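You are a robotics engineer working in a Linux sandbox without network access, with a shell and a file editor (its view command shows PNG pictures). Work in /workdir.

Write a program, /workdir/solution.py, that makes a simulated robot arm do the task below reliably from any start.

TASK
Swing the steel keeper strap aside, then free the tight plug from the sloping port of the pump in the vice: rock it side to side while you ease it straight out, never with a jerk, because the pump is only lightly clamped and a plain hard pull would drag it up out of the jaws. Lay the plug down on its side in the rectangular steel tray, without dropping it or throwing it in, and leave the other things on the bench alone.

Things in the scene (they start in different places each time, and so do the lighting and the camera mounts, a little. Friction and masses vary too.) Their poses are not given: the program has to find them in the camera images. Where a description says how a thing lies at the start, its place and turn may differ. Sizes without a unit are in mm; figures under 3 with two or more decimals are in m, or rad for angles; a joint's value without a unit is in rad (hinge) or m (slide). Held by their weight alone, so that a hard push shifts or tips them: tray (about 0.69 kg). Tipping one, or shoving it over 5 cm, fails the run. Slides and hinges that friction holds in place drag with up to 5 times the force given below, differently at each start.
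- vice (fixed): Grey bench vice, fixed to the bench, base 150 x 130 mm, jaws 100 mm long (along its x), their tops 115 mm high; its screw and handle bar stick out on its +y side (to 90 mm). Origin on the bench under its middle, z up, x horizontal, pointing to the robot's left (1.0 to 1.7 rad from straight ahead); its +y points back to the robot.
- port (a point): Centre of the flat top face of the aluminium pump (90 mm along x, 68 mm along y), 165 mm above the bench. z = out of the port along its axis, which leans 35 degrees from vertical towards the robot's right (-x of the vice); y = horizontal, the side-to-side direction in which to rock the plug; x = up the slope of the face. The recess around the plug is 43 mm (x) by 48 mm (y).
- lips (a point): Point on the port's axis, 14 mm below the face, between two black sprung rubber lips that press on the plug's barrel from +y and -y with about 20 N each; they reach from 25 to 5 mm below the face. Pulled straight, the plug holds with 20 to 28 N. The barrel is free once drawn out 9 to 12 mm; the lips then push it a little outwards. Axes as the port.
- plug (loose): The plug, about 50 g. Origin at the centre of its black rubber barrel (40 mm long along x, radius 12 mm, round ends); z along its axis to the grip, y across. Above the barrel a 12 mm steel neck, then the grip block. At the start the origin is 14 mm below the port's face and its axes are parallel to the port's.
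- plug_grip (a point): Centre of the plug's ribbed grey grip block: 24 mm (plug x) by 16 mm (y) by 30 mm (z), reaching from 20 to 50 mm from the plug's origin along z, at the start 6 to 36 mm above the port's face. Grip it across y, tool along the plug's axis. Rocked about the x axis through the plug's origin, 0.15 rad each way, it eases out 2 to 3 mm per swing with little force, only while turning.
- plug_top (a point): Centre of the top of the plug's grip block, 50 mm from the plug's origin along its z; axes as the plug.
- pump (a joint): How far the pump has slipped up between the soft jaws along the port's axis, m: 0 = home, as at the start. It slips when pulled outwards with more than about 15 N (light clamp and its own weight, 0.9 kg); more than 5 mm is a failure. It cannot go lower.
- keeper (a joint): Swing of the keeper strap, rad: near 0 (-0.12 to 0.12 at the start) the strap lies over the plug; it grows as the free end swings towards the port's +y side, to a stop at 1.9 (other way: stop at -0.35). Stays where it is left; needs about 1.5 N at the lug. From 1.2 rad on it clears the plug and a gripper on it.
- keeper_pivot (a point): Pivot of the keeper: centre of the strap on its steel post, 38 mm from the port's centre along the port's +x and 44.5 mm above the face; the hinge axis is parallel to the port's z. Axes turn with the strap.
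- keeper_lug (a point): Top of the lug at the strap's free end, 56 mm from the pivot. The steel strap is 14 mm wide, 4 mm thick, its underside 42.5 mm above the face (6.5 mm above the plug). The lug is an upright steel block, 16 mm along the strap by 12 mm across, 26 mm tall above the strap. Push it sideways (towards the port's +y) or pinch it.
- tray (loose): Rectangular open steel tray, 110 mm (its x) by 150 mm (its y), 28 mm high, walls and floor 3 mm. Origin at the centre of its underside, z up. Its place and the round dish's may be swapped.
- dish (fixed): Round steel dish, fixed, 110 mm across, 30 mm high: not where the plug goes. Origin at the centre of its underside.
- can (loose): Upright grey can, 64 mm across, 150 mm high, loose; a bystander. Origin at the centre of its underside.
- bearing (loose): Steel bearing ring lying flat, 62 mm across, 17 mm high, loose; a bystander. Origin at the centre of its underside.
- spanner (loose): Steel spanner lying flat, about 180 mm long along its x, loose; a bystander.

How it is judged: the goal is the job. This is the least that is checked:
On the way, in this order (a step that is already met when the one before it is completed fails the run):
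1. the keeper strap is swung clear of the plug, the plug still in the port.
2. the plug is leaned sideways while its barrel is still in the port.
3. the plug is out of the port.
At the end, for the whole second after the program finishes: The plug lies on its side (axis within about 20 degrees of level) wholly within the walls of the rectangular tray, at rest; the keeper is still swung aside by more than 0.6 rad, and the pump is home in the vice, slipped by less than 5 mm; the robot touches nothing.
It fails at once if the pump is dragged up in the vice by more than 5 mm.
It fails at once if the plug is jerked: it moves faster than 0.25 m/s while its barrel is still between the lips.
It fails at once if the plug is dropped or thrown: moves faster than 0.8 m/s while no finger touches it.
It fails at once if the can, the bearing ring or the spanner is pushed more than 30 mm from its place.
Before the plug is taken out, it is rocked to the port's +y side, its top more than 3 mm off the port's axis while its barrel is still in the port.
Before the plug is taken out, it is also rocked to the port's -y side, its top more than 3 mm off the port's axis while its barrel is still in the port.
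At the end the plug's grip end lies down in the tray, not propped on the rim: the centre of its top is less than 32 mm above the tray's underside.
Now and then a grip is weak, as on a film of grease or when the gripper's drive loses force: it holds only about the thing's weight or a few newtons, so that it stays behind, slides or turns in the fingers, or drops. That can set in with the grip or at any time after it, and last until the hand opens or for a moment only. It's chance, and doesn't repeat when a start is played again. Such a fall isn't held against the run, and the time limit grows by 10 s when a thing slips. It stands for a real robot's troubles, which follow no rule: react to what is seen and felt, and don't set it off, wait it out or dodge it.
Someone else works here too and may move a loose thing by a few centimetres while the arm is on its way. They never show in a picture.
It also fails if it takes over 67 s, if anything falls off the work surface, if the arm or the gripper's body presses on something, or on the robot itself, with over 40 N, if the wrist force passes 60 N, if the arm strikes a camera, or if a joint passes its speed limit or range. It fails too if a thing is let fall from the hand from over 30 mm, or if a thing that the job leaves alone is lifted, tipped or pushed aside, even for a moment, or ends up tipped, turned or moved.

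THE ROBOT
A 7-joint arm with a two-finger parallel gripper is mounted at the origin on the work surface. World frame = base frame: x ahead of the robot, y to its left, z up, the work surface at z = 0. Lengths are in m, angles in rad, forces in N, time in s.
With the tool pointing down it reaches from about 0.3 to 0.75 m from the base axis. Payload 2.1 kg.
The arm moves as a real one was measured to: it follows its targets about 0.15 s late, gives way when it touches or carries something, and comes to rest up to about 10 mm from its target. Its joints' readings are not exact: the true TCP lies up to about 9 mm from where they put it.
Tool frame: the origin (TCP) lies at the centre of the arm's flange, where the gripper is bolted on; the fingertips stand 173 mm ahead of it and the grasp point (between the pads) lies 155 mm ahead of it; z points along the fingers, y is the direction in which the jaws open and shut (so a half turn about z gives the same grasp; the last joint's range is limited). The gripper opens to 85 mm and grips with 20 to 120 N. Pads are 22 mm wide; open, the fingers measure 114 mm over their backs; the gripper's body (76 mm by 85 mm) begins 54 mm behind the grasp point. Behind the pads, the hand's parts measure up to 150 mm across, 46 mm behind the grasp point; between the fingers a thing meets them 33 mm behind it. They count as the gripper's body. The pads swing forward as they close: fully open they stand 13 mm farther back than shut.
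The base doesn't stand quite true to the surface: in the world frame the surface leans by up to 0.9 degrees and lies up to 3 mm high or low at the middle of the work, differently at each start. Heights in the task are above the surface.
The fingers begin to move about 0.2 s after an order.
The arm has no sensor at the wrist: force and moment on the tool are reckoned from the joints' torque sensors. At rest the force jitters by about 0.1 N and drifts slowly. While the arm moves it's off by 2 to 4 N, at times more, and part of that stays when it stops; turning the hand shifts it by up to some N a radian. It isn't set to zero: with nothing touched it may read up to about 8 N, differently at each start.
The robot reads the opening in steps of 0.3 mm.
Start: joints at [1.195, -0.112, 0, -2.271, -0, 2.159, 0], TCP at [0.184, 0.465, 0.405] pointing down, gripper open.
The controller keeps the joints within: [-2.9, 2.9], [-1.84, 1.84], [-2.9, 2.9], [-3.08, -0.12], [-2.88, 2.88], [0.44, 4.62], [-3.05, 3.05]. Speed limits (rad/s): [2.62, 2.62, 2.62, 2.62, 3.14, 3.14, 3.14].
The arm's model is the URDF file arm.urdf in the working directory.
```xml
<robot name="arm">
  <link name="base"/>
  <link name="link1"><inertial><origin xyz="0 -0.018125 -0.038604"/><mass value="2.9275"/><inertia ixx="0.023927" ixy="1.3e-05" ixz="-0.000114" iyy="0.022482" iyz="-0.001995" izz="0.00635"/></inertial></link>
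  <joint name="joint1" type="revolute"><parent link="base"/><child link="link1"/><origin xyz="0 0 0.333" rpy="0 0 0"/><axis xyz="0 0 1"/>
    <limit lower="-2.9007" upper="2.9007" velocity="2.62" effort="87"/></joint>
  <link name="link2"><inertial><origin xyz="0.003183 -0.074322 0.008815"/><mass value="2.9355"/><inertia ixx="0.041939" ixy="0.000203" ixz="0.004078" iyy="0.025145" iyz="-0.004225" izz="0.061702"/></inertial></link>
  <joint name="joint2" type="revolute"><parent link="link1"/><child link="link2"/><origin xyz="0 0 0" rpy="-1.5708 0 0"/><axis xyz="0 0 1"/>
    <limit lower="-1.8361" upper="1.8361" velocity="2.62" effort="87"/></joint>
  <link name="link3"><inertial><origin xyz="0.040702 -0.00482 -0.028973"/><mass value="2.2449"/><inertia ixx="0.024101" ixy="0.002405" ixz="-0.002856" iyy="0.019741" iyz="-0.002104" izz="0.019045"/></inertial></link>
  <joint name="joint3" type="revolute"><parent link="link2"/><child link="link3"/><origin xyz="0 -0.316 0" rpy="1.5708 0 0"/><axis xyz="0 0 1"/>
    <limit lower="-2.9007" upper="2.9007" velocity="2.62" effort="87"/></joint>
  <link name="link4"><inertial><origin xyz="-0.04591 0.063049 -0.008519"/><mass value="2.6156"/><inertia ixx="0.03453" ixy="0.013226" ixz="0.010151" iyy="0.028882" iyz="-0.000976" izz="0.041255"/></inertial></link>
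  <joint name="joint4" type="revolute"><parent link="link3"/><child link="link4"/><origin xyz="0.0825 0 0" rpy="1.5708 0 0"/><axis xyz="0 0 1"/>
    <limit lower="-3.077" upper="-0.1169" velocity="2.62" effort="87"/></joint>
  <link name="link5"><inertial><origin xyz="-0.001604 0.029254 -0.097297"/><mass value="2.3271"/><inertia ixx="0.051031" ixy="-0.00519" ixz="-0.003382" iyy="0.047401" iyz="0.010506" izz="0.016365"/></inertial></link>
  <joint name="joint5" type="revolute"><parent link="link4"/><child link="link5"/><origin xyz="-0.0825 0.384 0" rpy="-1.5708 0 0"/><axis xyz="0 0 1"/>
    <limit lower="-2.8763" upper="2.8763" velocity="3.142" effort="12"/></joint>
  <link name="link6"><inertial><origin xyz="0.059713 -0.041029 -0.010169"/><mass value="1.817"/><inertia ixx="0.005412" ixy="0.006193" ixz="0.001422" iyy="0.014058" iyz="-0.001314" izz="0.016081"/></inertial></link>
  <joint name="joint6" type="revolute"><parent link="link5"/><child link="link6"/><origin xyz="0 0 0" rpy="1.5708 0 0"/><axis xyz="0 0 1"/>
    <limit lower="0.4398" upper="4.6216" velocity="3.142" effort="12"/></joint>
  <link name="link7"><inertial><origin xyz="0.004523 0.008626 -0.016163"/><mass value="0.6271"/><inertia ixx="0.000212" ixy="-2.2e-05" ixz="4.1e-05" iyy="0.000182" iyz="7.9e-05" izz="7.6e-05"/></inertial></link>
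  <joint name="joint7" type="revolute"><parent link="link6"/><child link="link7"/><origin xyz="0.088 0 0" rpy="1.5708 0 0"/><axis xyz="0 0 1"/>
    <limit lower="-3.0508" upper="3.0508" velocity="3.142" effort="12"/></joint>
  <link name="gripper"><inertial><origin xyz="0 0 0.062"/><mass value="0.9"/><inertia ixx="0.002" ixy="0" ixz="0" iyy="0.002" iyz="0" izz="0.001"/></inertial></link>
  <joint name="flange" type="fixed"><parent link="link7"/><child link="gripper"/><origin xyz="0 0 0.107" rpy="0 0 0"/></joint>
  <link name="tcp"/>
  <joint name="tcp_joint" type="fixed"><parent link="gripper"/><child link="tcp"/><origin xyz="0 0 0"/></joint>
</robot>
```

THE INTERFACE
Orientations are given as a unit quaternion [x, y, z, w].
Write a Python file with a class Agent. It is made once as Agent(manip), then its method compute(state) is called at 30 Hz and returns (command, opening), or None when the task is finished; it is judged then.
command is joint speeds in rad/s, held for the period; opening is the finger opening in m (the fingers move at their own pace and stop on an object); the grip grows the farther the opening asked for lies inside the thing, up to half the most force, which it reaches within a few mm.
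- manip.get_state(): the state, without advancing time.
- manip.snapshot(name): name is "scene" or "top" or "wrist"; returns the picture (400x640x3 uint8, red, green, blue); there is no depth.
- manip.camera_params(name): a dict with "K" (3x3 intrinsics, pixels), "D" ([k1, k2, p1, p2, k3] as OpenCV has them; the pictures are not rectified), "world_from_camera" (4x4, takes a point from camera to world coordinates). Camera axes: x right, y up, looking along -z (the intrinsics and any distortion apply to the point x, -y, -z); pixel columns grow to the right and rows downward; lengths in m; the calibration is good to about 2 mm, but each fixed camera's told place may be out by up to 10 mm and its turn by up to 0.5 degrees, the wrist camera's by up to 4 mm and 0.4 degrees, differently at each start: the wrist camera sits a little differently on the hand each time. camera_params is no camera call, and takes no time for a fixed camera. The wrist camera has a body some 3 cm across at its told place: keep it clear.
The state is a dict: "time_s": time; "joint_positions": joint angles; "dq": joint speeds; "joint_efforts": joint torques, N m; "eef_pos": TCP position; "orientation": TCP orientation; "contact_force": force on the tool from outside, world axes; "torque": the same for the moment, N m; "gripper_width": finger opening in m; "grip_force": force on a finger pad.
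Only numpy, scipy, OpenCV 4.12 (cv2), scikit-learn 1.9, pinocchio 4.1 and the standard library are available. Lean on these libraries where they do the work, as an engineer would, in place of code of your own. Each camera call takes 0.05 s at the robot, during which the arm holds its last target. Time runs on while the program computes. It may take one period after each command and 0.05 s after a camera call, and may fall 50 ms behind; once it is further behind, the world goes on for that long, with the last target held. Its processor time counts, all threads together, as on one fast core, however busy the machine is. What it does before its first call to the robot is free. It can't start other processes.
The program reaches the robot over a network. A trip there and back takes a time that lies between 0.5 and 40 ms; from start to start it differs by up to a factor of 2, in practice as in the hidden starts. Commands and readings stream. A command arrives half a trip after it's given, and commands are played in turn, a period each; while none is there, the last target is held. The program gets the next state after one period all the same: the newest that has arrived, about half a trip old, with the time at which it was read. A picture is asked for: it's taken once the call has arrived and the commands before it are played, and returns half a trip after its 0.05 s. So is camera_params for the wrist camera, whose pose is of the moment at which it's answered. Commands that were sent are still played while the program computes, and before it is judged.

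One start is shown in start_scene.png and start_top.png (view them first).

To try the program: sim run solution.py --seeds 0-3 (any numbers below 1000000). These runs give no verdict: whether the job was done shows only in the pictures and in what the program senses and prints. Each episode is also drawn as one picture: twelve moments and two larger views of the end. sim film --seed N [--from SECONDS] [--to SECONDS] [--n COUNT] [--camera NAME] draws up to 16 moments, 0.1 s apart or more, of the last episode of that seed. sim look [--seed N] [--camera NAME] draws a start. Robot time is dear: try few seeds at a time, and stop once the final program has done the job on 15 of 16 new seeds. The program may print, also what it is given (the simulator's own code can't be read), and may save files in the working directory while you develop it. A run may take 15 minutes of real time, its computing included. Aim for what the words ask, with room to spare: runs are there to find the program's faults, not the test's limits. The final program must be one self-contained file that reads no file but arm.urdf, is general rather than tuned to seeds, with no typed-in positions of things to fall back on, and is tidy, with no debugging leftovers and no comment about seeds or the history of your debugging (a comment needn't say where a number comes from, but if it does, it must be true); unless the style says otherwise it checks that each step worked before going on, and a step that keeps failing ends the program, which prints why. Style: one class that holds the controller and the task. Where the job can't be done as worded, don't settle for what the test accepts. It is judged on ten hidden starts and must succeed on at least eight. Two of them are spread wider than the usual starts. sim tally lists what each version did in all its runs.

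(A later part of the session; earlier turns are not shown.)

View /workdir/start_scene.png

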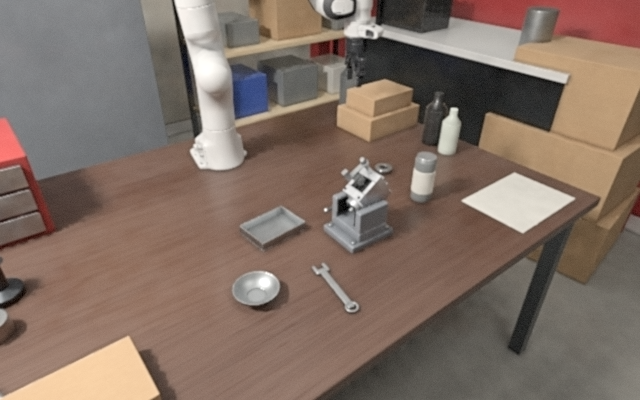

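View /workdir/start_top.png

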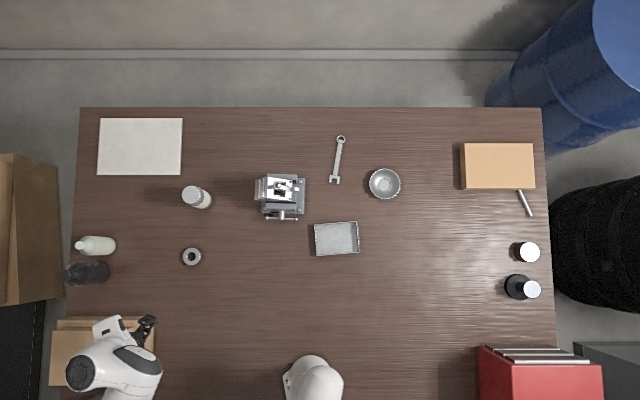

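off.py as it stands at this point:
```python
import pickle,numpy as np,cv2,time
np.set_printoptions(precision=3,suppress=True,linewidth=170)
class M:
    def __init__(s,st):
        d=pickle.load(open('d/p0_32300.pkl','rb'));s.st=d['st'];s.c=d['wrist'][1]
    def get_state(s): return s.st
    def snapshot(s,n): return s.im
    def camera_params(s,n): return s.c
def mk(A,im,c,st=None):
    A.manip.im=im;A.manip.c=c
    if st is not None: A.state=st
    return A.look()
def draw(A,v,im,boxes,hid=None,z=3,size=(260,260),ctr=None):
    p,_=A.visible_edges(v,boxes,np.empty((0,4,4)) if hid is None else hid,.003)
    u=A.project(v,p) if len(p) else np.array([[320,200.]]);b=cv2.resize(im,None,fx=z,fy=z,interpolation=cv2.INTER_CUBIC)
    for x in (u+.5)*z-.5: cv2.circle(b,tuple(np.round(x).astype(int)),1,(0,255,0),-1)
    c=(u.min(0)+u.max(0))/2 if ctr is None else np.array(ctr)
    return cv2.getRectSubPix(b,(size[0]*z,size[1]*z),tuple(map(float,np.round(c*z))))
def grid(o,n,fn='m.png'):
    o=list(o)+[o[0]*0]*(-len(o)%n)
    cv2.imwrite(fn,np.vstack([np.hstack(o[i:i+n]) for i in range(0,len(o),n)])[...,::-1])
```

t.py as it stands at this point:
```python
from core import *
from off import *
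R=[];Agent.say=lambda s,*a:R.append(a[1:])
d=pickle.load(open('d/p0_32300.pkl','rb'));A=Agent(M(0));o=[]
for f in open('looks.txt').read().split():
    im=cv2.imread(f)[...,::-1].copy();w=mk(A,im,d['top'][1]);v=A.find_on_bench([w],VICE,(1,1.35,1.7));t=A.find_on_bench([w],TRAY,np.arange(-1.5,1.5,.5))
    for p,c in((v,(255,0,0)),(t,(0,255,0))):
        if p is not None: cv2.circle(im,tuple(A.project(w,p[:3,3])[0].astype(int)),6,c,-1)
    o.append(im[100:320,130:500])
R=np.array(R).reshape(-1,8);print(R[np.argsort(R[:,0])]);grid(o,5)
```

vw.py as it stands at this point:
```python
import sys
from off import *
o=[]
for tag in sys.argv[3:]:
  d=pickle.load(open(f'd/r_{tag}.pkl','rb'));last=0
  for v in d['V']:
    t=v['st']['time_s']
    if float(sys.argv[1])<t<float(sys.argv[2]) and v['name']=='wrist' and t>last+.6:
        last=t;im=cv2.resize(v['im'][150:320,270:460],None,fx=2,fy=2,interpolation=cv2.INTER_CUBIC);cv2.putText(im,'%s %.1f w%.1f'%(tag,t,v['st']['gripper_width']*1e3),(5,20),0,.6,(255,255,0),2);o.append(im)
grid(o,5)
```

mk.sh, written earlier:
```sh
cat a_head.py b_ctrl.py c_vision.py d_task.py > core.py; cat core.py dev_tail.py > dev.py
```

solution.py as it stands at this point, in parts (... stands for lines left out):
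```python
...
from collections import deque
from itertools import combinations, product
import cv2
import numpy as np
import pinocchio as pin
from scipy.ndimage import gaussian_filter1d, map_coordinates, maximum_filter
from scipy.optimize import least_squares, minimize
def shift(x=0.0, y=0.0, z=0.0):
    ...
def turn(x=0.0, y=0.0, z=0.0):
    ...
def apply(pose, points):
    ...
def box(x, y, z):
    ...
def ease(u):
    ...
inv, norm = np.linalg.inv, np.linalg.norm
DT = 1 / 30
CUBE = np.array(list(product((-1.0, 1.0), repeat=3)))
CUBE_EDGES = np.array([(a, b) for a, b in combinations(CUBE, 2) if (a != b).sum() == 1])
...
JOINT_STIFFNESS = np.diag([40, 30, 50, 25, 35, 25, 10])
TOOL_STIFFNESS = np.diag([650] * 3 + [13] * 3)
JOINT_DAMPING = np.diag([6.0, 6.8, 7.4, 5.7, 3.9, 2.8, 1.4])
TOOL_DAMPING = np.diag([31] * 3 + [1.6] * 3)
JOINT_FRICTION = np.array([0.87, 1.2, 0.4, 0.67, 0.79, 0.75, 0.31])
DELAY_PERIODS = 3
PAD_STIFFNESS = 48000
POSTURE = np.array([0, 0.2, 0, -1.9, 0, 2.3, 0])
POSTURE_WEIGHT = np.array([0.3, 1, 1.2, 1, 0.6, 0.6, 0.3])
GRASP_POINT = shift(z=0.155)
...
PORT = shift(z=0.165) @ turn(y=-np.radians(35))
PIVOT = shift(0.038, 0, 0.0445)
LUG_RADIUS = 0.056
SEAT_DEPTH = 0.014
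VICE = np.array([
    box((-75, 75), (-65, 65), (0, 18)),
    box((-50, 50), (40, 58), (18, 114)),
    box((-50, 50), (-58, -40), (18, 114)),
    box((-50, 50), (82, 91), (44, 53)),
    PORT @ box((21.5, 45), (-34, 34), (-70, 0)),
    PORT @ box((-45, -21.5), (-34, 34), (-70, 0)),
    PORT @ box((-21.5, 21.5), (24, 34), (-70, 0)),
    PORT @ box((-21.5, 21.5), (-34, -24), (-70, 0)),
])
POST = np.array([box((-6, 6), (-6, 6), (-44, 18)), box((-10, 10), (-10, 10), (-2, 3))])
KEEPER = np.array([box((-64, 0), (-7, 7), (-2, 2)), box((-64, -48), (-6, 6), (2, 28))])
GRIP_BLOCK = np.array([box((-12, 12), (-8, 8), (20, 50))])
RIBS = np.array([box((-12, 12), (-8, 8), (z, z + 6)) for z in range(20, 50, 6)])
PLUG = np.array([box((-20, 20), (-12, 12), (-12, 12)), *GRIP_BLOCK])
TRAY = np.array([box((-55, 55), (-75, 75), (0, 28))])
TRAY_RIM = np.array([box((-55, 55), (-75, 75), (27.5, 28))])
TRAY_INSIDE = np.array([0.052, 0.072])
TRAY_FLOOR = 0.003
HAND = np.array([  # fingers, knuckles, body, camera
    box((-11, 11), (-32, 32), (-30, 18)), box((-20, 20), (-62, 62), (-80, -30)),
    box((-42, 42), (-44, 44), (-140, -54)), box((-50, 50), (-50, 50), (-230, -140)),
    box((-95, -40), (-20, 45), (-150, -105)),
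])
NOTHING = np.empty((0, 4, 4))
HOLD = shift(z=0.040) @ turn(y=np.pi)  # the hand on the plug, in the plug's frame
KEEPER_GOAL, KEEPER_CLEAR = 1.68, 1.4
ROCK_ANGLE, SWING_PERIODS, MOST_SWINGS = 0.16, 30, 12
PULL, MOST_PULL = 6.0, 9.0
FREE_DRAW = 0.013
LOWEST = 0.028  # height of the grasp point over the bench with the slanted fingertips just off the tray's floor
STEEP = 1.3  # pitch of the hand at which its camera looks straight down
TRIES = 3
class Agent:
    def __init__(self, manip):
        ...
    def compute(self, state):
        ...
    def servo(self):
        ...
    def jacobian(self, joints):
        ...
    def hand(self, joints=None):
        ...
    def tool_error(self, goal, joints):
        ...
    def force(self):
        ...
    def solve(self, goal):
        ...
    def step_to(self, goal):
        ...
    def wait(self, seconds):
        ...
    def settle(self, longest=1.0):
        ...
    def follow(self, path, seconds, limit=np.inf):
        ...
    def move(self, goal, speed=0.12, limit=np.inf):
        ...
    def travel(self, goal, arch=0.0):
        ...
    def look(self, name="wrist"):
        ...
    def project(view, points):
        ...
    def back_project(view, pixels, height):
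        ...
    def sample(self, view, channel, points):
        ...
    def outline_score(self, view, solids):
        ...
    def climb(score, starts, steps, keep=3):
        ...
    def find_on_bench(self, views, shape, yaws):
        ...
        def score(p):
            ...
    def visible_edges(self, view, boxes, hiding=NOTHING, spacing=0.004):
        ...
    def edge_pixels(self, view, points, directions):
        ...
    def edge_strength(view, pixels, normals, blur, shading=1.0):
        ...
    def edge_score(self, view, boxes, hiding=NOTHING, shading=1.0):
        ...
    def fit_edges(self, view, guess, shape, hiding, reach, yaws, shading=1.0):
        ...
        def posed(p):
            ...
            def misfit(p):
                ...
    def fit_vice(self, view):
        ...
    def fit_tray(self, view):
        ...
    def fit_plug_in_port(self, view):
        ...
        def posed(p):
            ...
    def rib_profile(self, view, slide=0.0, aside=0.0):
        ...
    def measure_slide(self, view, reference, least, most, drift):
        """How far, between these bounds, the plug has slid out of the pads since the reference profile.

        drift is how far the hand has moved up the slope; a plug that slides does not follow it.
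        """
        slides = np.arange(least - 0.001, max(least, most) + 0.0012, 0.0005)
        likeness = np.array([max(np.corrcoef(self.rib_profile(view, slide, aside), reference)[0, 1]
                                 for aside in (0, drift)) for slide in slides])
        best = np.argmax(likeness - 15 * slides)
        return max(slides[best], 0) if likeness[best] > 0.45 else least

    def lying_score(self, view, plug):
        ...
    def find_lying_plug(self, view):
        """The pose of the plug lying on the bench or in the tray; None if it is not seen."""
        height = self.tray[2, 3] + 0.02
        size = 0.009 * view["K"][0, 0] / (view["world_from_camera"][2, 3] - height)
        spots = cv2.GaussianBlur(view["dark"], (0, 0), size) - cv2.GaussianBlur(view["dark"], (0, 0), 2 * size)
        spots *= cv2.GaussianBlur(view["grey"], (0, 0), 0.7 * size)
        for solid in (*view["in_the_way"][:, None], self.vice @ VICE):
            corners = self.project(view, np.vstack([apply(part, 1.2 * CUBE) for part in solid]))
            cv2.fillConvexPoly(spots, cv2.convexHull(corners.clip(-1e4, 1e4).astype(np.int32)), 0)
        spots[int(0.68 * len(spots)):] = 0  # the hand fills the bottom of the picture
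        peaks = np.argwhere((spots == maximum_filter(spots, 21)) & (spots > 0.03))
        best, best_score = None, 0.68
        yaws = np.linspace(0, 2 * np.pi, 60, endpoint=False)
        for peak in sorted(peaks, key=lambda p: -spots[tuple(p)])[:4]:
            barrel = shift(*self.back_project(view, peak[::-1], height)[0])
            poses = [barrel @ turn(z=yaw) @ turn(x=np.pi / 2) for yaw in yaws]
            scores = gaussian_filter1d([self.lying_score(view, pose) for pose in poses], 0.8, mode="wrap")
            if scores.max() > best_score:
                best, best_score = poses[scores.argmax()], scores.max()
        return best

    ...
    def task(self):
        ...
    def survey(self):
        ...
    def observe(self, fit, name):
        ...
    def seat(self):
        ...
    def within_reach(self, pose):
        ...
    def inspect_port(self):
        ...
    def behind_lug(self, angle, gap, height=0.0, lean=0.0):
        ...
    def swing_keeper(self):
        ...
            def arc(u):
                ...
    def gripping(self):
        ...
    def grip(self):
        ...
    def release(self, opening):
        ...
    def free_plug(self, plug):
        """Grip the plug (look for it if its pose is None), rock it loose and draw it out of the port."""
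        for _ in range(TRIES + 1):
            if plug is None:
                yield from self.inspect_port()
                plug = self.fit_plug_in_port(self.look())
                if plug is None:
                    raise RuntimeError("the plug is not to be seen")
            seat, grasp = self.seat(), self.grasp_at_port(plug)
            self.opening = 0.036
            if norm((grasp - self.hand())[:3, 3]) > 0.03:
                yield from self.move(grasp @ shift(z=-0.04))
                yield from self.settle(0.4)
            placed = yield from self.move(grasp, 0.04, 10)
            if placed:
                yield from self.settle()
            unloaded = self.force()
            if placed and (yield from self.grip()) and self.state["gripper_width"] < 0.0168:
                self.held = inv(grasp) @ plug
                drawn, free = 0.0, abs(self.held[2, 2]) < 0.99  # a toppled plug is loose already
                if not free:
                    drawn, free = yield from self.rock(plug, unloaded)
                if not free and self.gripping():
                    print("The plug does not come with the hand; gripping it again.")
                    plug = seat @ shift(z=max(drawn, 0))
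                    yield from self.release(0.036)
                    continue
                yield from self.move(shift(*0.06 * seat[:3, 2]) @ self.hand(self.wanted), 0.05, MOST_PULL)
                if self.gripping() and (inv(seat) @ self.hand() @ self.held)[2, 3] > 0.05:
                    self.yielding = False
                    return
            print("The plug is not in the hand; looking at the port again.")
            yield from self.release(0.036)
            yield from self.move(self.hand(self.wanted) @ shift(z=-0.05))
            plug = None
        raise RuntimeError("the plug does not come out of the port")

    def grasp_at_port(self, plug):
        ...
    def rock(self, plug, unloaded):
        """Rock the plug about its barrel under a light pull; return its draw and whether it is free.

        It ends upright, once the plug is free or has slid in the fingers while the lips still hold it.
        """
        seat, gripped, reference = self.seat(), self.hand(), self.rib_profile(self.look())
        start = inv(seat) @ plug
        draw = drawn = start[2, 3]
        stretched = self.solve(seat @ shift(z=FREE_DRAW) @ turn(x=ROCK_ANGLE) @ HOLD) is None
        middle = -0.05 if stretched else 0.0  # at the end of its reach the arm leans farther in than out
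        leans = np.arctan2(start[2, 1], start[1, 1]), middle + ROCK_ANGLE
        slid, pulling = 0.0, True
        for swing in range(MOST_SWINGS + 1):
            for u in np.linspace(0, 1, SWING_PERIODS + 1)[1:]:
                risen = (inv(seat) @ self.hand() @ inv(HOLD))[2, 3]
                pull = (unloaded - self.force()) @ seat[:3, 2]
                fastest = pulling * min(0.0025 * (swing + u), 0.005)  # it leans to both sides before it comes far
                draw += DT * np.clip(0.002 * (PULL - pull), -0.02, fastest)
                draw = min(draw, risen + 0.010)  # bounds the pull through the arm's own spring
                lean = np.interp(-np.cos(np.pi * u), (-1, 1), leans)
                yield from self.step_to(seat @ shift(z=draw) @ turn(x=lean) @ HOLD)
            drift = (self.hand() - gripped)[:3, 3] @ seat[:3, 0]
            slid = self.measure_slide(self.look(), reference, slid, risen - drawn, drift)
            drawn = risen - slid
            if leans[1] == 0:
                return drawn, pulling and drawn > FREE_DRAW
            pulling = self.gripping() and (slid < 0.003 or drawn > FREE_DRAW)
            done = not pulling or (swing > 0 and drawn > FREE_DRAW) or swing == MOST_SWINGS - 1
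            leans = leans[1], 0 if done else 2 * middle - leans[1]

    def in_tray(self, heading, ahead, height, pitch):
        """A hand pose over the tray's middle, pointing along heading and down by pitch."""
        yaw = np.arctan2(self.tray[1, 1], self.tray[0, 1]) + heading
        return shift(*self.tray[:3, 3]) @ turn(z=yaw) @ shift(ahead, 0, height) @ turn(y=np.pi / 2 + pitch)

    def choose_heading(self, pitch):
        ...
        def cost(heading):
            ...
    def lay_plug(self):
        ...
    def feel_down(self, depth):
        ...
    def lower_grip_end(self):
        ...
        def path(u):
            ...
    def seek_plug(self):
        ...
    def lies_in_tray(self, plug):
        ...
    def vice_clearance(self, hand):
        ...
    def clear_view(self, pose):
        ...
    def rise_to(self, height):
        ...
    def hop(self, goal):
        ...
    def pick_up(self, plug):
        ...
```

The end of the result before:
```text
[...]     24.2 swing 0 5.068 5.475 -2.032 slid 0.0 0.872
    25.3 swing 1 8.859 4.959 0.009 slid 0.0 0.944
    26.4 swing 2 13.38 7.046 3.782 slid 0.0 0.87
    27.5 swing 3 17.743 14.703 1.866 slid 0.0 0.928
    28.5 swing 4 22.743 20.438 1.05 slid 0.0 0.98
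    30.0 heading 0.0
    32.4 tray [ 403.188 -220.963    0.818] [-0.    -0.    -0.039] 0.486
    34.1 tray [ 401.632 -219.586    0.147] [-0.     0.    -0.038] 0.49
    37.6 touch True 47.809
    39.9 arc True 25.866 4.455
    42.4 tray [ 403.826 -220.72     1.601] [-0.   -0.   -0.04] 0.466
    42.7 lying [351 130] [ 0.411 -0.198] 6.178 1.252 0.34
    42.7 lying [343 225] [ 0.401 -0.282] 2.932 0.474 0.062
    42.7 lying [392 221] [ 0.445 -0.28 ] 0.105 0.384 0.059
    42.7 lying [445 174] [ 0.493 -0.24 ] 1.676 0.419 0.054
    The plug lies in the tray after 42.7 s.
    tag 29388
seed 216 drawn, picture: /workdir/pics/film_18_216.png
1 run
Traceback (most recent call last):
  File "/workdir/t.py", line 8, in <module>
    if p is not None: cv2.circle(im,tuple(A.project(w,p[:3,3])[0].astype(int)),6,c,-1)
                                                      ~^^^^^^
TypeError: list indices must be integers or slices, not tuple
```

```bash
cd /workdir; cat > t.py <<'E'
from core import *
from off import *
np.set_printoptions(precision=2,linewidth=220)
def prof(A,view,slide,aside,sm,rect,k=.03):
    side = [(0.012, 0, z) for z in np.arange(0.030, 0.05, 0.0005)]
    top = [(x, 0, 0.05) for x in np.arange(0.012, -0.017, -0.0003)]
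    points = np.array(side + top)[:, None] + np.linspace((0, -0.003, 0), (0, 0.003, 0), 9)
    shade = A.sample(view, "dark", apply(view["hand"] @ shift(aside, 0, slide) @ inv(HOLD), points)).mean(1)
    return np.tanh(np.diff(shade)/k)
for tag in (29388,68938,22495,97124):
    d=pickle.load(open(f'd/r_{tag}.pkl','rb'));A=Agent(M(0));w0=None;print(tag)
    for v in d['V']:
        t=v['st']['time_s']
        if v['who'][-1]!='rock' or t>21.5:continue
        w=mk(A,v['im'],v['c'],v['st']);A.vice=v['vice'];p=(inv(A.seat())@w['hand'])[:3,3];o=(inv(A.seat())@w['hand']@inv(HOLD))[2,3]
        if w0 is None: w0=w;p0=p;o0=o;continue
        dx=(p-p0)[0];S=np.arange(-.002,.0101,.001)
        print(round(t,1),'rise %.1f dx %.1f'%((o-o0)*1e3,dx*1e3))
        for x in (0,dx): print('     ',np.array([np.corrcoef(A.rib_profile(w,s,x),A.rib_profile(w0))[0,1] for s in S]))
E
python t.py; python vw.py 14 27 29388
```

View /workdir/m.png

```text
29388
16.4 rise -0.3 dx 0.5
      [-0.04  0.52  0.85  0.33 -0.29 -0.43 -0.11  0.31  0.46  0.21 -0.16 -0.32 -0.07]
      [-0.24 -0.05  0.52  0.84  0.32 -0.29 -0.45 -0.13  0.3   0.51  0.26 -0.16 -0.33]
17.5 rise 0.6 dx 0.5
      [ 0.53  0.02 -0.28 -0.22  0.21  0.51  0.38 -0.05 -0.36 -0.25  0.18  0.52  0.49]
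      [ 0.64  0.55  0.04 -0.27 -0.23  0.15  0.49  0.44  0.02 -0.33 -0.27  0.13  0.49]
18.6 rise 1.9 dx 1.3
      [ 0.55  0.12 -0.25 -0.3   0.1   0.46  0.38 -0.01 -0.3  -0.2   0.18  0.45  0.34]
      [ 0.01  0.55  0.7   0.29 -0.17 -0.38 -0.18  0.29  0.55  0.31 -0.07 -0.28 -0.1 ]
19.7 rise 6.5 dx 0.5
      [ 0.43 -0.   -0.27 -0.19  0.24  0.57  0.45 -0.02 -0.35 -0.24  0.18  0.51  0.47]
      [ 0.53  0.46  0.02 -0.27 -0.2   0.2   0.56  0.49  0.02 -0.34 -0.26  0.14  0.49]
20.7 rise 6.9 dx 0.9
      [ 0.49 -0.01 -0.31 -0.25  0.2   0.54  0.39 -0.1  -0.41 -0.26  0.17  0.5   0.48]
      [ 0.28  0.64  0.42 -0.06 -0.32 -0.27  0.18  0.56  0.37 -0.11 -0.38 -0.25  0.17]
68938
15.5 rise -0.4 dx 0.2
      [-0.28  0.32  0.69  0.2  -0.33 -0.48 -0.19  0.21  0.37  0.21 -0.12 -0.27 -0.21]
      [-0.37  0.17  0.65  0.4  -0.2  -0.48 -0.34  0.07  0.37  0.29 -0.   -0.26 -0.25]
16.6 rise 1.1 dx 0.1
      [-0.35  0.22  0.81  0.5  -0.07 -0.33 -0.23 -0.01  0.14  0.27  0.13 -0.1  -0.33]
      [-0.4   0.13  0.78  0.56  0.01 -0.32 -0.26 -0.07  0.13  0.31  0.16 -0.07 -0.31]
17.7 rise 4.7 dx 1.4
      [-0.32  0.26  0.7   0.33 -0.25 -0.47 -0.14  0.34  0.4   0.08 -0.31 -0.36 -0.15]
      [ 0.05 -0.21 -0.42 -0.13  0.53  0.7   0.17 -0.36 -0.49 -0.16  0.28  0.44  0.18]
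18.7 rise 10.6 dx 1.0
      [ 0.31  0.23 -0.32 -0.65 -0.09  0.58  0.44 -0.09 -0.29 -0.13  0.22  0.35  0.31]
      [-0.02  0.24  0.45  0.14 -0.47 -0.66 -0.01  0.62  0.45  0.02 -0.23 -0.21  0.11]
19.8 rise 11.1 dx 1.7
      [ 0.27 -0.14 -0.52 -0.55 -0.01  0.63  0.56 -0.04 -0.36 -0.22  0.21  0.35  0.24]
      [-0.25 -0.01  0.28  0.25 -0.   -0.31 -0.51 -0.28  0.35  0.68  0.36 -0.21 -0.45]
22495
16.1 rise -0.0 dx 0.0
      [-0.06  0.52  0.9   0.39 -0.18 -0.34 -0.13  0.29  0.58  0.34 -0.1  -0.31 -0.11]
      [-0.1   0.48  0.9   0.43 -0.14 -0.34 -0.16  0.26  0.58  0.36 -0.07 -0.31 -0.13]
17.2 rise 1.2 dx 0.2
      [-0.02  0.58  0.87  0.38 -0.16 -0.32 -0.13  0.26  0.49  0.25 -0.17 -0.41 -0.23]
      [-0.19  0.35  0.82  0.61  0.06 -0.31 -0.28  0.08  0.44  0.42  0.03 -0.36 -0.36]
18.3 rise 6.1 dx 1.6
      [-0.29 -0.25  0.17  0.7   0.62  0.06 -0.31 -0.17  0.26  0.54  0.32 -0.08 -0.31]
      [ 0.43  0.47  0.08 -0.26 -0.32  0.12  0.65  0.67  0.17 -0.28 -0.31  0.07  0.47]
19.3 rise 10.9 dx 1.7
      [-0.1  -0.21  0.02  0.47  0.47  0.07 -0.23 -0.06  0.37  0.55  0.28 -0.16 -0.39]
      [ 0.33  0.52  0.3  -0.12 -0.39 -0.15  0.42  0.73  0.31 -0.14 -0.2   0.07  0.42]
20.4 rise 16.3 dx 2.3
      [-0.    0.36  0.52  0.14 -0.26 -0.36 -0.06  0.47  0.61  0.17 -0.22 -0.18  0.18]
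      [ 0.14  0.21  0.1  -0.11 -0.15  0.15  0.38  0.3   0.   -0.31 -0.27  0.21  0.66]
21.5 rise 21.1 dx 2.2
      [-0.35 -0.11  0.18  0.16 -0.05 -0.18 -0.13  0.14  0.38  0.31 -0.05 -0.33 -0.19]
      [ 0.25  0.19 -0.04 -0.25 -0.34 -0.18  0.14  0.35  0.19 -0.12 -0.31 -0.18  0.29]
97124
15.8 rise -0.8 dx 1.8
      [ 0.25 -0.1  -0.1   0.13  0.44  0.39  0.14 -0.05 -0.23 -0.21  0.05  0.29  0.21]
      [ 0.12  0.39  0.69  0.39 -0.   -0.13  0.01  0.29  0.42  0.29  0.03 -0.14 -0.27]
16.9 rise 0.3 dx 1.7
      [ 0.23 -0.04 -0.05  0.13  0.44  0.45  0.18 -0.14 -0.31 -0.16  0.19  0.43  0.18]
      [ 0.2   0.63  0.75  0.29 -0.09 -0.15  0.04  0.37  0.54  0.3  -0.1  -0.32 -0.32]
17.9 rise 2.4 dx 1.7
      [ 0.22 -0.06 -0.05  0.19  0.5   0.41  0.04 -0.22 -0.28 -0.08  0.28  0.48  0.18]
      [ 0.    0.32  0.65  0.35 -0.01 -0.13  0.05  0.36  0.48  0.24 -0.11 -0.28 -0.27]
19.0 rise 6.9 dx 1.6
      [ 0.15 -0.16 -0.09  0.16  0.47  0.45  0.16 -0.17 -0.36 -0.24  0.08  0.38  0.26]
      [ 0.3   0.77  0.65  0.1  -0.23 -0.15  0.12  0.44  0.5   0.22 -0.15 -0.37 -0.29]
20.1 rise 9.1 dx 1.7
      [ 0.06 -0.19 -0.02  0.32  0.59  0.38 -0.02 -0.24 -0.28 -0.11  0.23  0.48  0.27]
      [ 0.1   0.27  0.48  0.19 -0.07 -0.05  0.2   0.46  0.46  0.13 -0.19 -0.3  -0.24]
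21.1 rise 14.8 dx 1.5
      [-0.04 -0.24  0.01  0.34  0.54  0.41  0.12 -0.17 -0.34 -0.23  0.07  0.34  0.23]
      [ 0.2   0.53  0.41  0.01 -0.14  0.04  0.24  0.45  0.42  0.12 -0.2  -0.37 -0.26]
```

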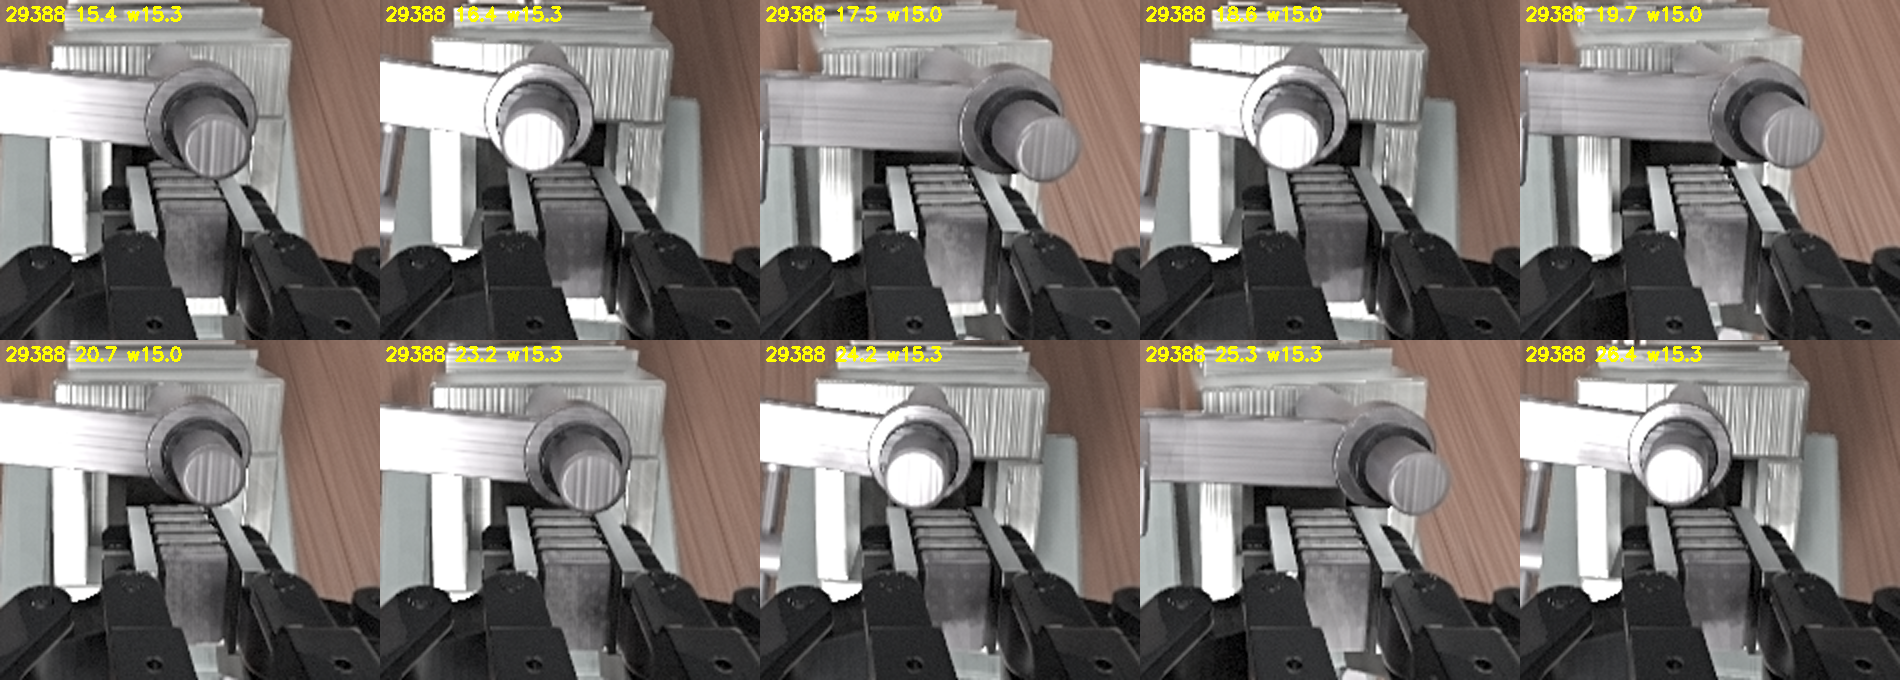

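```bash
cd /workdir; python - <<'E'
s=open('c_vision.py').read()
s=s.replace("np.arange(least - 0.001,","np.arange(least - 0.004,").replace("None, 0.68","None, 0.75")
open('c_vision.py','w').write(s)
s=open('d_task.py').read()
a=s.index('            if leans[1] == 0:');b=s.index('    def in_tray')
s=s[:a]+'''            if leans[1] == 0 and (drawn > CLEAR_DRAW or not pulling):
                break
            pulling = self.gripping() and (slid < 0.003 or drawn > FREE_DRAW) and swing < MOST_SWINGS - 1
            if not pulling or (swing > 0 and drawn > FREE_DRAW and leans[1] != 0):
                leans = leans[1], 0
            else:
                side = -side
                leans = leans[1], middle + side * ROCK_ANGLE
        return drawn

'''+s[b:]
s=s.replace("slid, pulling = 0.0, True","side, slid, pulling = 1, 0.0, True").replace("return its draw and whether it is free.","return how far out it came.")
s=s.replace('''                drawn, free = 0.0, abs(self.held[2, 2]) < 0.99  # a toppled plug is loose already
                if not free:
                    drawn, free = yield from self.rock(plug, unloaded)
                if not free and self.gripping():''','''                toppled = abs(self.held[2, 2]) < 0.99
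                drawn = np.inf if toppled else (yield from self.rock(plug, unloaded))
                if drawn <= CLEAR_DRAW and self.gripping():''').replace("0.05, MOST_PULL)","0.04, MOST_PULL)")
open('d_task.py','w').write(s)
s=open('a_head.py').read()
a=s.index('HOLD = ')
s=s[:a]+'''
# The task.
HOLD = shift(z=0.040) @ turn(y=np.pi)  # the hand on the plug, in the plug's frame
KEEPER_GOAL, KEEPER_CLEAR = 1.68, 1.4
ROCK_ANGLE, SWING_PERIODS, MOST_SWINGS = 0.16, 30, 14
PULL, MOST_PULL = 6.0, 8.0  # the pump slips at about 15 N
FREE_DRAW, CLEAR_DRAW = 0.013, 0.017  # the barrel has just left the lips; it is well clear of them
LOWEST = 0.028  # grasp point over the bench when the slanted fingertips are just off the tray's floor
STEEP = 1.3  # pitch of the hand at which its camera looks straight down
CARRYING = 1.15  # pitch of the hand while it looks past the plug at the tray
TRIES = 3

'''
open('a_head.py','w').write(s)
s=open('d_task.py').read().replace("1.15","CARRYING");open('d_task.py','w').write(s)
E
sh mk.sh; awk 'length>120{print FILENAME": "FNR}' solution.py; wc -l solution.py; sed -n '/- task$/,$p' solution.py
```

```text
solution.py: 709
solution.py: 801
863 solution.py
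    # -------------------------------------------------------------------- task

    def task(self):
        yield from self.survey()
        yield from self.swing_keeper()
        yield from self.free_plug(self.seat())
        for _ in range(TRIES):
            yield from self.lay_plug()
            plug = yield from self.seek_plug()
            if plug is None:
                yield from self.free_plug(None)
            elif self.lies_in_tray(plug):
                print(f"The plug lies in the tray after {self.state['time_s']:.1f} s.")
                return
            else:
                yield from self.pick_up(plug)
        raise RuntimeError("the plug would not stay in the hand or lie in the tray")

    def survey(self):
        """Find the vice and the tray roughly with the fixed cameras."""
        for _ in range(TRIES):
            views = [self.look("top"), self.look("scene")]
            vices = self.find_on_bench(views, VICE, (1.0, 1.35, 1.7))
            trays = self.find_on_bench(views, TRAY, np.arange(-1.5, 1.5, 0.5))
            pairs = [(a + b, vice, tray) for (a, vice), (b, tray) in product(vices, trays)
                     if norm((vice - tray)[:2, 3]) > 0.11]
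            yield
            if pairs:
                _, self.vice, self.tray = max(pairs, key=lambda pair: pair[0])
                return
        raise RuntimeError("the fixed cameras do not show the vice and the tray")

    def observe(self, fit, name):
        """Come to rest and take wrist pictures until a fit succeeds."""
        for _ in range(TRIES):
            yield from self.settle(0.6)
            seen = fit(self.look())
            yield
            if seen:
                return
        raise RuntimeError(f"the wrist camera does not show the {name}")

    def seat(self):
        """The pose of the plug when it is fully in the port."""
        return self.vice @ PORT @ shift(z=-SEAT_DEPTH)

    def within_reach(self, pose):
        """A viewing pose, leaned towards the robot about a point ahead of the hand as far as reach demands."""
        centre = apply(pose, (0, 0, 0.08))
        axis = np.array([centre[1], -centre[0], 0]) / norm(centre[:2])
        for lean in np.arange(0, 0.7, 0.1):
            leaned = shift(*centre) @ turn(*(lean * axis)) @ shift(*-centre) @ pose
            if self.solve(leaned) is not None:
                return leaned
        raise RuntimeError(f"the place {centre.round(2)} is out of reach")

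    def inspect_port(self):
        """Measure the port and the keeper with the hand turned as it will be on the plug."""
        pose = self.within_reach(self.seat() @ shift(-0.035, 0, 0.07) @ HOLD)
        yield from self.travel(pose) if norm((pose - self.hand())[:3, 3]) < 0.12 else self.hop(pose)
        yield from self.observe(self.fit_vice, "vice")

    def behind_lug(self, angle, gap, height=0.0, lean=0.0):
        """The hand's pose with the sides of its fingertips at the lug of a keeper at this angle.

        lean tips the hand towards the robot, to spare reach; it fades out over the swing.
        """
        keeper = self.vice @ PORT @ PIVOT @ turn(z=-angle)
        place = keeper @ shift(-LUG_RADIUS, -0.017 - gap, 0.025 + height)
        return place @ turn(x=lean * (angle / KEEPER_GOAL - 1)) @ turn(z=np.pi / 2) @ turn(y=np.pi)

    def swing_keeper(self):
        """Push the lug round with shut fingers until the camera shows the keeper clear of the plug."""
        self.opening = 0.004
        yield from self.travel(self.within_reach(self.behind_lug(0, 0.02, 0.06)), arch=0.06)
        yield from self.observe(self.fit_vice, "vice")
        self.keeper_angle = min(self.keeper_angle, 0.12)
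        lean = next((a for a in (0, 0.15) if self.solve(self.behind_lug(0, 0.025, 0.035, a)) is not None), 0.3)
        for _ in range(TRIES):
            start = self.keeper_angle

            def arc(u):
                return self.behind_lug(start + u * (KEEPER_GOAL - start), 0.01 * (1 - ease(5 * u)), lean=lean)

            yield from self.move(self.behind_lug(start, 0.01, 0.035, lean))
            if (yield from self.move(arc(0), 0.05, 12)):
                yield from self.follow(arc, 3.0, 25)
                yield from self.wait(0.2)
            yield from self.move(self.hand(self.wanted) @ shift(x=0.012))
            yield from self.move(self.hand(self.wanted) @ shift(z=-0.04))
            yield from self.inspect_port()
            if self.keeper_angle > KEEPER_CLEAR:
                return
        raise RuntimeError("the keeper does not swing clear of the plug")

    def gripping(self):
        return self.state["gripper_width"] > 0.011

    def grip(self):
        """Close on the plug, slowly over the last millimetres, with the arm giving way."""
        self.yielding = True
        while self.opening > 0.004:
            self.opening = max(self.opening - (0.0012 if self.opening < 0.034 else 0.003), 0.004)
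            yield
        yield from self.wait(0.3)
        return self.gripping()

    def release(self, opening):
        self.opening, self.held = opening, None
        yield from self.wait(0.5)
        self.yielding = False

    def free_plug(self, plug):
        """Grip the plug (look for it if its pose is None), rock it loose and draw it out of the port."""
        for _ in range(TRIES + 1):
            if plug is None:
                yield from self.inspect_port()
                plug = self.fit_plug_in_port(self.look())
                if plug is None:
                    raise RuntimeError("the plug is not to be seen")
            seat, grasp = self.seat(), self.grasp_at_port(plug)
            self.opening = 0.036
            if norm((grasp - self.hand())[:3, 3]) > 0.03:
                yield from self.move(grasp @ shift(z=-0.04))
                yield from self.settle(0.4)
            placed = yield from self.move(grasp, 0.04, 10)
            if placed:
                yield from self.settle()
            unloaded = self.force()
            if placed and (yield from self.grip()) and self.state["gripper_width"] < 0.0168:
                self.held = inv(grasp) @ plug
                toppled = abs(self.held[2, 2]) < 0.99
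                drawn = np.inf if toppled else (yield from self.rock(plug, unloaded))
                if drawn <= CLEAR_DRAW and self.gripping():
                    print("The plug does not come with the hand; gripping it again.")
                    plug = seat @ shift(z=max(drawn, 0))
                    yield from self.release(0.036)
                    continue
                yield from self.move(shift(*0.06 * seat[:3, 2]) @ self.hand(self.wanted), 0.04, MOST_PULL)
                if self.gripping() and (inv(seat) @ self.hand() @ self.held)[2, 3] > 0.05:
                    self.yielding = False
                    return
            print("The plug is not in the hand; looking at the port again.")
            yield from self.release(0.036)
            yield from self.move(self.hand(self.wanted) @ shift(z=-0.05))
            plug = None
        raise RuntimeError("the plug does not come out of the port")

    def grasp_at_port(self, plug):
        """The hand's pose on the grip block: along the plug's axis, or from above if it has toppled."""
        seat = self.seat()
        topple = np.arctan2(-plug[:3, 0] @ seat[:3, 2], plug[:3, 2] @ seat[:3, 2])
        if abs(topple) < 0.3:
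            return plug @ HOLD
        hand = plug @ shift(z=0.036) @ turn(y=np.pi - topple)
        return hand @ shift(z=min((inv(seat) @ hand)[2, 3] - SEAT_DEPTH - 0.023, 0))

    def rock(self, plug, unloaded):
        """Rock the plug about its barrel under a light pull; return how far out it came.

        It ends upright, once the plug is free or has slid in the fingers while the lips still hold it.
        """
        seat, gripped, reference = self.seat(), self.hand(), self.rib_profile(self.look())
        start = inv(seat) @ plug
        draw = drawn = start[2, 3]
        stretched = self.solve(seat @ shift(z=FREE_DRAW) @ turn(x=ROCK_ANGLE) @ HOLD) is None
        middle = -0.05 if stretched else 0.0  # at the end of its reach the arm leans farther in than out
        leans = np.arctan2(start[2, 1], start[1, 1]), middle + ROCK_ANGLE
        side, slid, pulling = 1, 0.0, True
        for swing in range(MOST_SWINGS + 1):
            for u in np.linspace(0, 1, SWING_PERIODS + 1)[1:]:
                risen = (inv(seat) @ self.hand() @ inv(HOLD))[2, 3]
                pull = (unloaded - self.force()) @ seat[:3, 2]
                fastest = pulling * min(0.0025 * (swing + u), 0.005)  # it leans to both sides before it comes far
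                draw += DT * np.clip(0.002 * (PULL - pull), -0.02, fastest)
                draw = min(draw, risen + 0.010)  # bounds the pull through the arm's own spring
                lean = np.interp(-np.cos(np.pi * u), (-1, 1), leans)
                yield from self.step_to(seat @ shift(z=draw) @ turn(x=lean) @ HOLD)
            drift = (self.hand() - gripped)[:3, 3] @ seat[:3, 0]
            slid = self.measure_slide(self.look(), reference, slid, risen - drawn, drift)
            drawn = risen - slid
            if leans[1] == 0 and (drawn > CLEAR_DRAW or not pulling):
                break
            pulling = self.gripping() and (slid < 0.003 or drawn > FREE_DRAW) and swing < MOST_SWINGS - 1
            if not pulling or (swing > 0 and drawn > FREE_DRAW and leans[1] != 0):
                leans = leans[1], 0
            else:
                side = -side
                leans = leans[1], middle + side * ROCK_ANGLE
        return drawn

    def in_tray(self, heading, ahead, height, pitch):
        """A hand pose over the tray's middle, pointing along heading and down by pitch."""
        yaw = np.arctan2(self.tray[1, 1], self.tray[0, 1]) + heading
        return shift(*self.tray[:3, 3]) @ turn(z=yaw) @ shift(ahead, 0, height) @ turn(y=np.pi / 2 + pitch)

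    def choose_heading(self, pitch):
        """The heading in the tray that is within reach, clear of the vice and nearest its long side."""
        def cost(heading):
            facing = self.in_tray(heading, 0, 0, pitch)[:3, 1] @ self.hand()[:3, 1]
            return abs(np.sin(heading)) - 0.6 * facing

        for heading in sorted(np.arange(-12, 12) * np.pi / 12, key=cost):
            poses = [self.in_tray(heading, -0.055, 0.11, min(pitch, CARRYING)), self.in_tray(heading, 0.025, 0.1, pitch),
                     self.in_tray(heading, -0.03, 0.02, pitch)]
            wrist = apply(poses[0], [(0, 0, -back) for back in (0.05, 0.15, 0.25, 0.35)])
            clear = norm(wrist[:, :2] - self.vice[:2, 3], axis=1).min() > 0.18
            if clear and all(self.solve(pose) is not None for pose in poses):
                return heading
        raise RuntimeError("the tray is out of reach")

    def lay_plug(self):
        """Set the barrel on the tray's floor, then lower the grip end; return early if the plug is lost."""
        if not self.gripping():
            return
        along_tool = abs(self.held[2, 2]) > 0.8
        pitch = np.pi / 4 if along_tool else np.pi / 2 + np.arctan(self.held[2, 2] / self.held[0, 2])
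        heading = self.choose_heading(pitch)
        yield from self.hop(self.within_reach(self.in_tray(heading, -0.06, 0.18, CARRYING)))
        yield from self.observe(self.fit_tray, "tray")
        for _ in range(TRIES):
            if not self.gripping():
                return
            before, heading = self.tray, self.choose_heading(pitch)
            yield from self.travel(self.in_tray(heading, -0.045, 0.1, min(pitch, CARRYING)))
            yield from self.observe(self.fit_tray, "tray")
            if norm((self.tray - before)[:2, 3]) < 0.012:
                break
        else:
            raise RuntimeError("the tray does not stay in one place")

        # Centre the plug as it will lie, and feel for the floor.
        middle = apply(turn(y=np.pi / 2 + pitch) @ self.held, (0, 0, 0.019))
        ahead, height = (0.0, 0.068) if along_tool else (-middle[0], 0.052)
        yield from self.travel(self.in_tray(heading, ahead, 0.09, pitch))
        touched = not (yield from self.move(self.in_tray(heading, ahead, height, pitch), 0.05, 8))
        if not touched:
            yield from self.wait(0.25)
            touched = yield from self.feel_down(height - (LOWEST if along_tool else 0.02))
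        if touched and along_tool and self.gripping():
            yield from self.lower_grip_end()
        yield from self.release(max(self.state["gripper_width"], 0.016) + 0.018)

    def feel_down(self, depth):
        """Lower the hand slowly until something bears against it; False if nothing does."""
        start, before = self.hand(self.wanted), self.force()
        for down in np.arange(0, depth, 0.015 * DT):
            if (self.force() - before)[2] > 4.5:
                return True
            yield from self.step_to(shift(z=-down) @ start)
        return False

    def lower_grip_end(self):
        """Ease the grip and move round the resting barrel, so that the plug turns level between the pads."""
        self.yielding = True
        self.opening = self.state["gripper_width"] + 0.0005
        for _ in range(TRIES):
            yield from self.wait(0.37)
            if self.state["grip_force"] < 9:
                break
            self.opening += (self.state["grip_force"] - 6) / PAD_STIFFNESS
        start, radius = self.hand(self.wanted), HOLD[2, 3]
        drop = max(self.hand()[2, 3] - self.tray[2, 3] - LOWEST, 0)
        first, last = np.arcsin(min(0.17 + drop / radius, 0.97)), np.arcsin(0.17)
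        back = np.cross((0, 0, 1), start[:3, 1])

        def path(u):
            slope = first + u * (last - first)
            return (shift(*(radius * (np.cos(slope) - np.cos(first)) * back))
                    @ shift(z=radius * (np.sin(slope) - np.sin(first))) @ start)

        yield from self.follow(path, 1.4, 8)
        yield from self.wait(0.1)

    def seek_plug(self):
        """Rise and look for the plug in the tray, then from there to the vice; None if it is not seen."""
        self.opening, self.held, self.yielding = max(self.opening, 0.034), None, False
        yield from self.rise_to(0.08)
        heading = self.choose_heading(STEEP)
        yield from self.travel(self.within_reach(self.in_tray(heading, -0.07, 0.13, STEEP)))
        yield from self.observe(self.fit_tray, "tray")
        plug = self.find_lying_plug(self.look())
        if plug is not None and self.lies_in_tray(plug):
            return plug
        print("The plug is not lying in the tray; fetching it.")
        way = self.vice[:3, 3] - self.tray[:3, 3]
        stations = list(np.linspace(0, 1 - 0.08 / norm(way), 2 + int(norm(way) / 0.4)))
        while True:
            if plug is not None:
                aside = plug[:2, 3] - self.tray[:2, 3]
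                yield from self.hop(self.clear_view(shift(*aside) @ self.in_tray(heading, -0.06, 0.11, STEEP)))
                yield from self.settle(0.6)
                plug = self.find_lying_plug(self.look())
            if plug is not None or not stations:
                return plug
            yield from self.hop(self.clear_view(shift(*(stations.pop(0) * way)) @ self.in_tray(heading, -0.14, 0.25, STEEP)))
            yield from self.settle(0.4)
            plug = self.find_lying_plug(self.look())

    def lies_in_tray(self, plug):
        ends = apply(inv(self.tray) @ plug, [(0, 0, -0.006), (0, 0, 0.046)])
        return (abs(ends[:, :2]) < TRAY_INSIDE).all()

    def vice_clearance(self, hand):
        """Roughly how far the hand and its camera are from the vice and the pump."""
        lattice = np.array(list(product((-1, 0, 1), repeat=3)))
        points = apply(inv(self.vice) @ hand, np.vstack([apply(part, lattice) for part in HAND]))
        return min(norm((abs(apply(inv(part), points)) - 1).clip(0) * norm(part[:3, :3], axis=0), axis=1).min()
                   for part in (*VICE, *(PORT @ PIVOT @ POST), *(PORT @ PIVOT @ turn(z=-self.keeper_angle) @ KEEPER)))

    def clear_view(self, pose):
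        """A viewing pose raised until it is clear of the vice, and brought within reach."""
        while self.vice_clearance(pose) < 0.04:
            pose = shift(z=0.02) @ pose
        return self.within_reach(pose)

    def rise_to(self, height):
        start = self.hand(self.wanted)
        if start[2, 3] < height - 0.005:
            yield from self.move(shift(z=height - start[2, 3]) @ start, 0.15)

    def hop(self, goal):
        """Travel to a goal, first rising and last descending as far as it takes to clear the vice."""
        start = self.hand(self.wanted)
        for height in np.arange(0.06, 0.4, 0.04):
            ends = [self.solve(shift(z=max(height - pose[2, 3], 0)) @ pose) for pose in (start, goal)]
            if all(end is not None for end in ends) and all(
                    self.vice_clearance(self.hand(joints)) > 0.02 for joints in np.linspace(*ends, 12)[1:-1]):
                yield from self.rise_to(height)
                yield from self.travel(self.hand(ends[1]))
                if height > goal[2, 3] and not (yield from self.move(goal, 0.15, 15)):
                    raise RuntimeError("the hand met something on its way down")
                return
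        raise RuntimeError("there is no way past the vice")

    def pick_up(self, plug):
        """Take the lying plug by its grip block from above, feeling for whatever it lies on."""
        block = shift(*apply(plug, (0, 0, 0.034))[:2], self.tray[2, 3] + 0.052)
        yaw = np.arctan2(-plug[1, 2], -plug[0, 2])
        grasps = [block @ turn(z=yaw + flip) @ turn(y=np.pi + tilt) for flip in (0, np.pi) for tilt in (0, -0.4, 0.4)]
        options = [(grasp, self.solve(grasp)) for grasp in grasps
                   if min(self.vice_clearance(shift(z=z) @ grasp) for z in (-0.03, 0, 0.04)) > 0.004]
        options = [(0.1 * abs(joints - self.wanted).max() + 10 * grasp[2, 2], grasp)
                   for grasp, joints in options if joints is not None]
        if not options:
            raise RuntimeError("the plug lies where the hand cannot get at it")
        grasp = min(options, key=lambda option: option[0])[1]
        self.opening = 0.04
        yield from self.hop(shift(z=0.04) @ grasp)
        if (yield from self.move(grasp, 0.06, 8)):
            yield from self.wait(0.25)
            yield from self.feel_down(0.038)
        grasp = shift(z=self.hand()[2, 3] + 0.004 - grasp[2, 3]) @ grasp
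        yield from self.move(grasp)
        yield from self.wait(0.2)
        yield from self.grip()
        self.held, self.yielding = inv(grasp) @ plug, False
        yield from self.rise_to(0.1)
```

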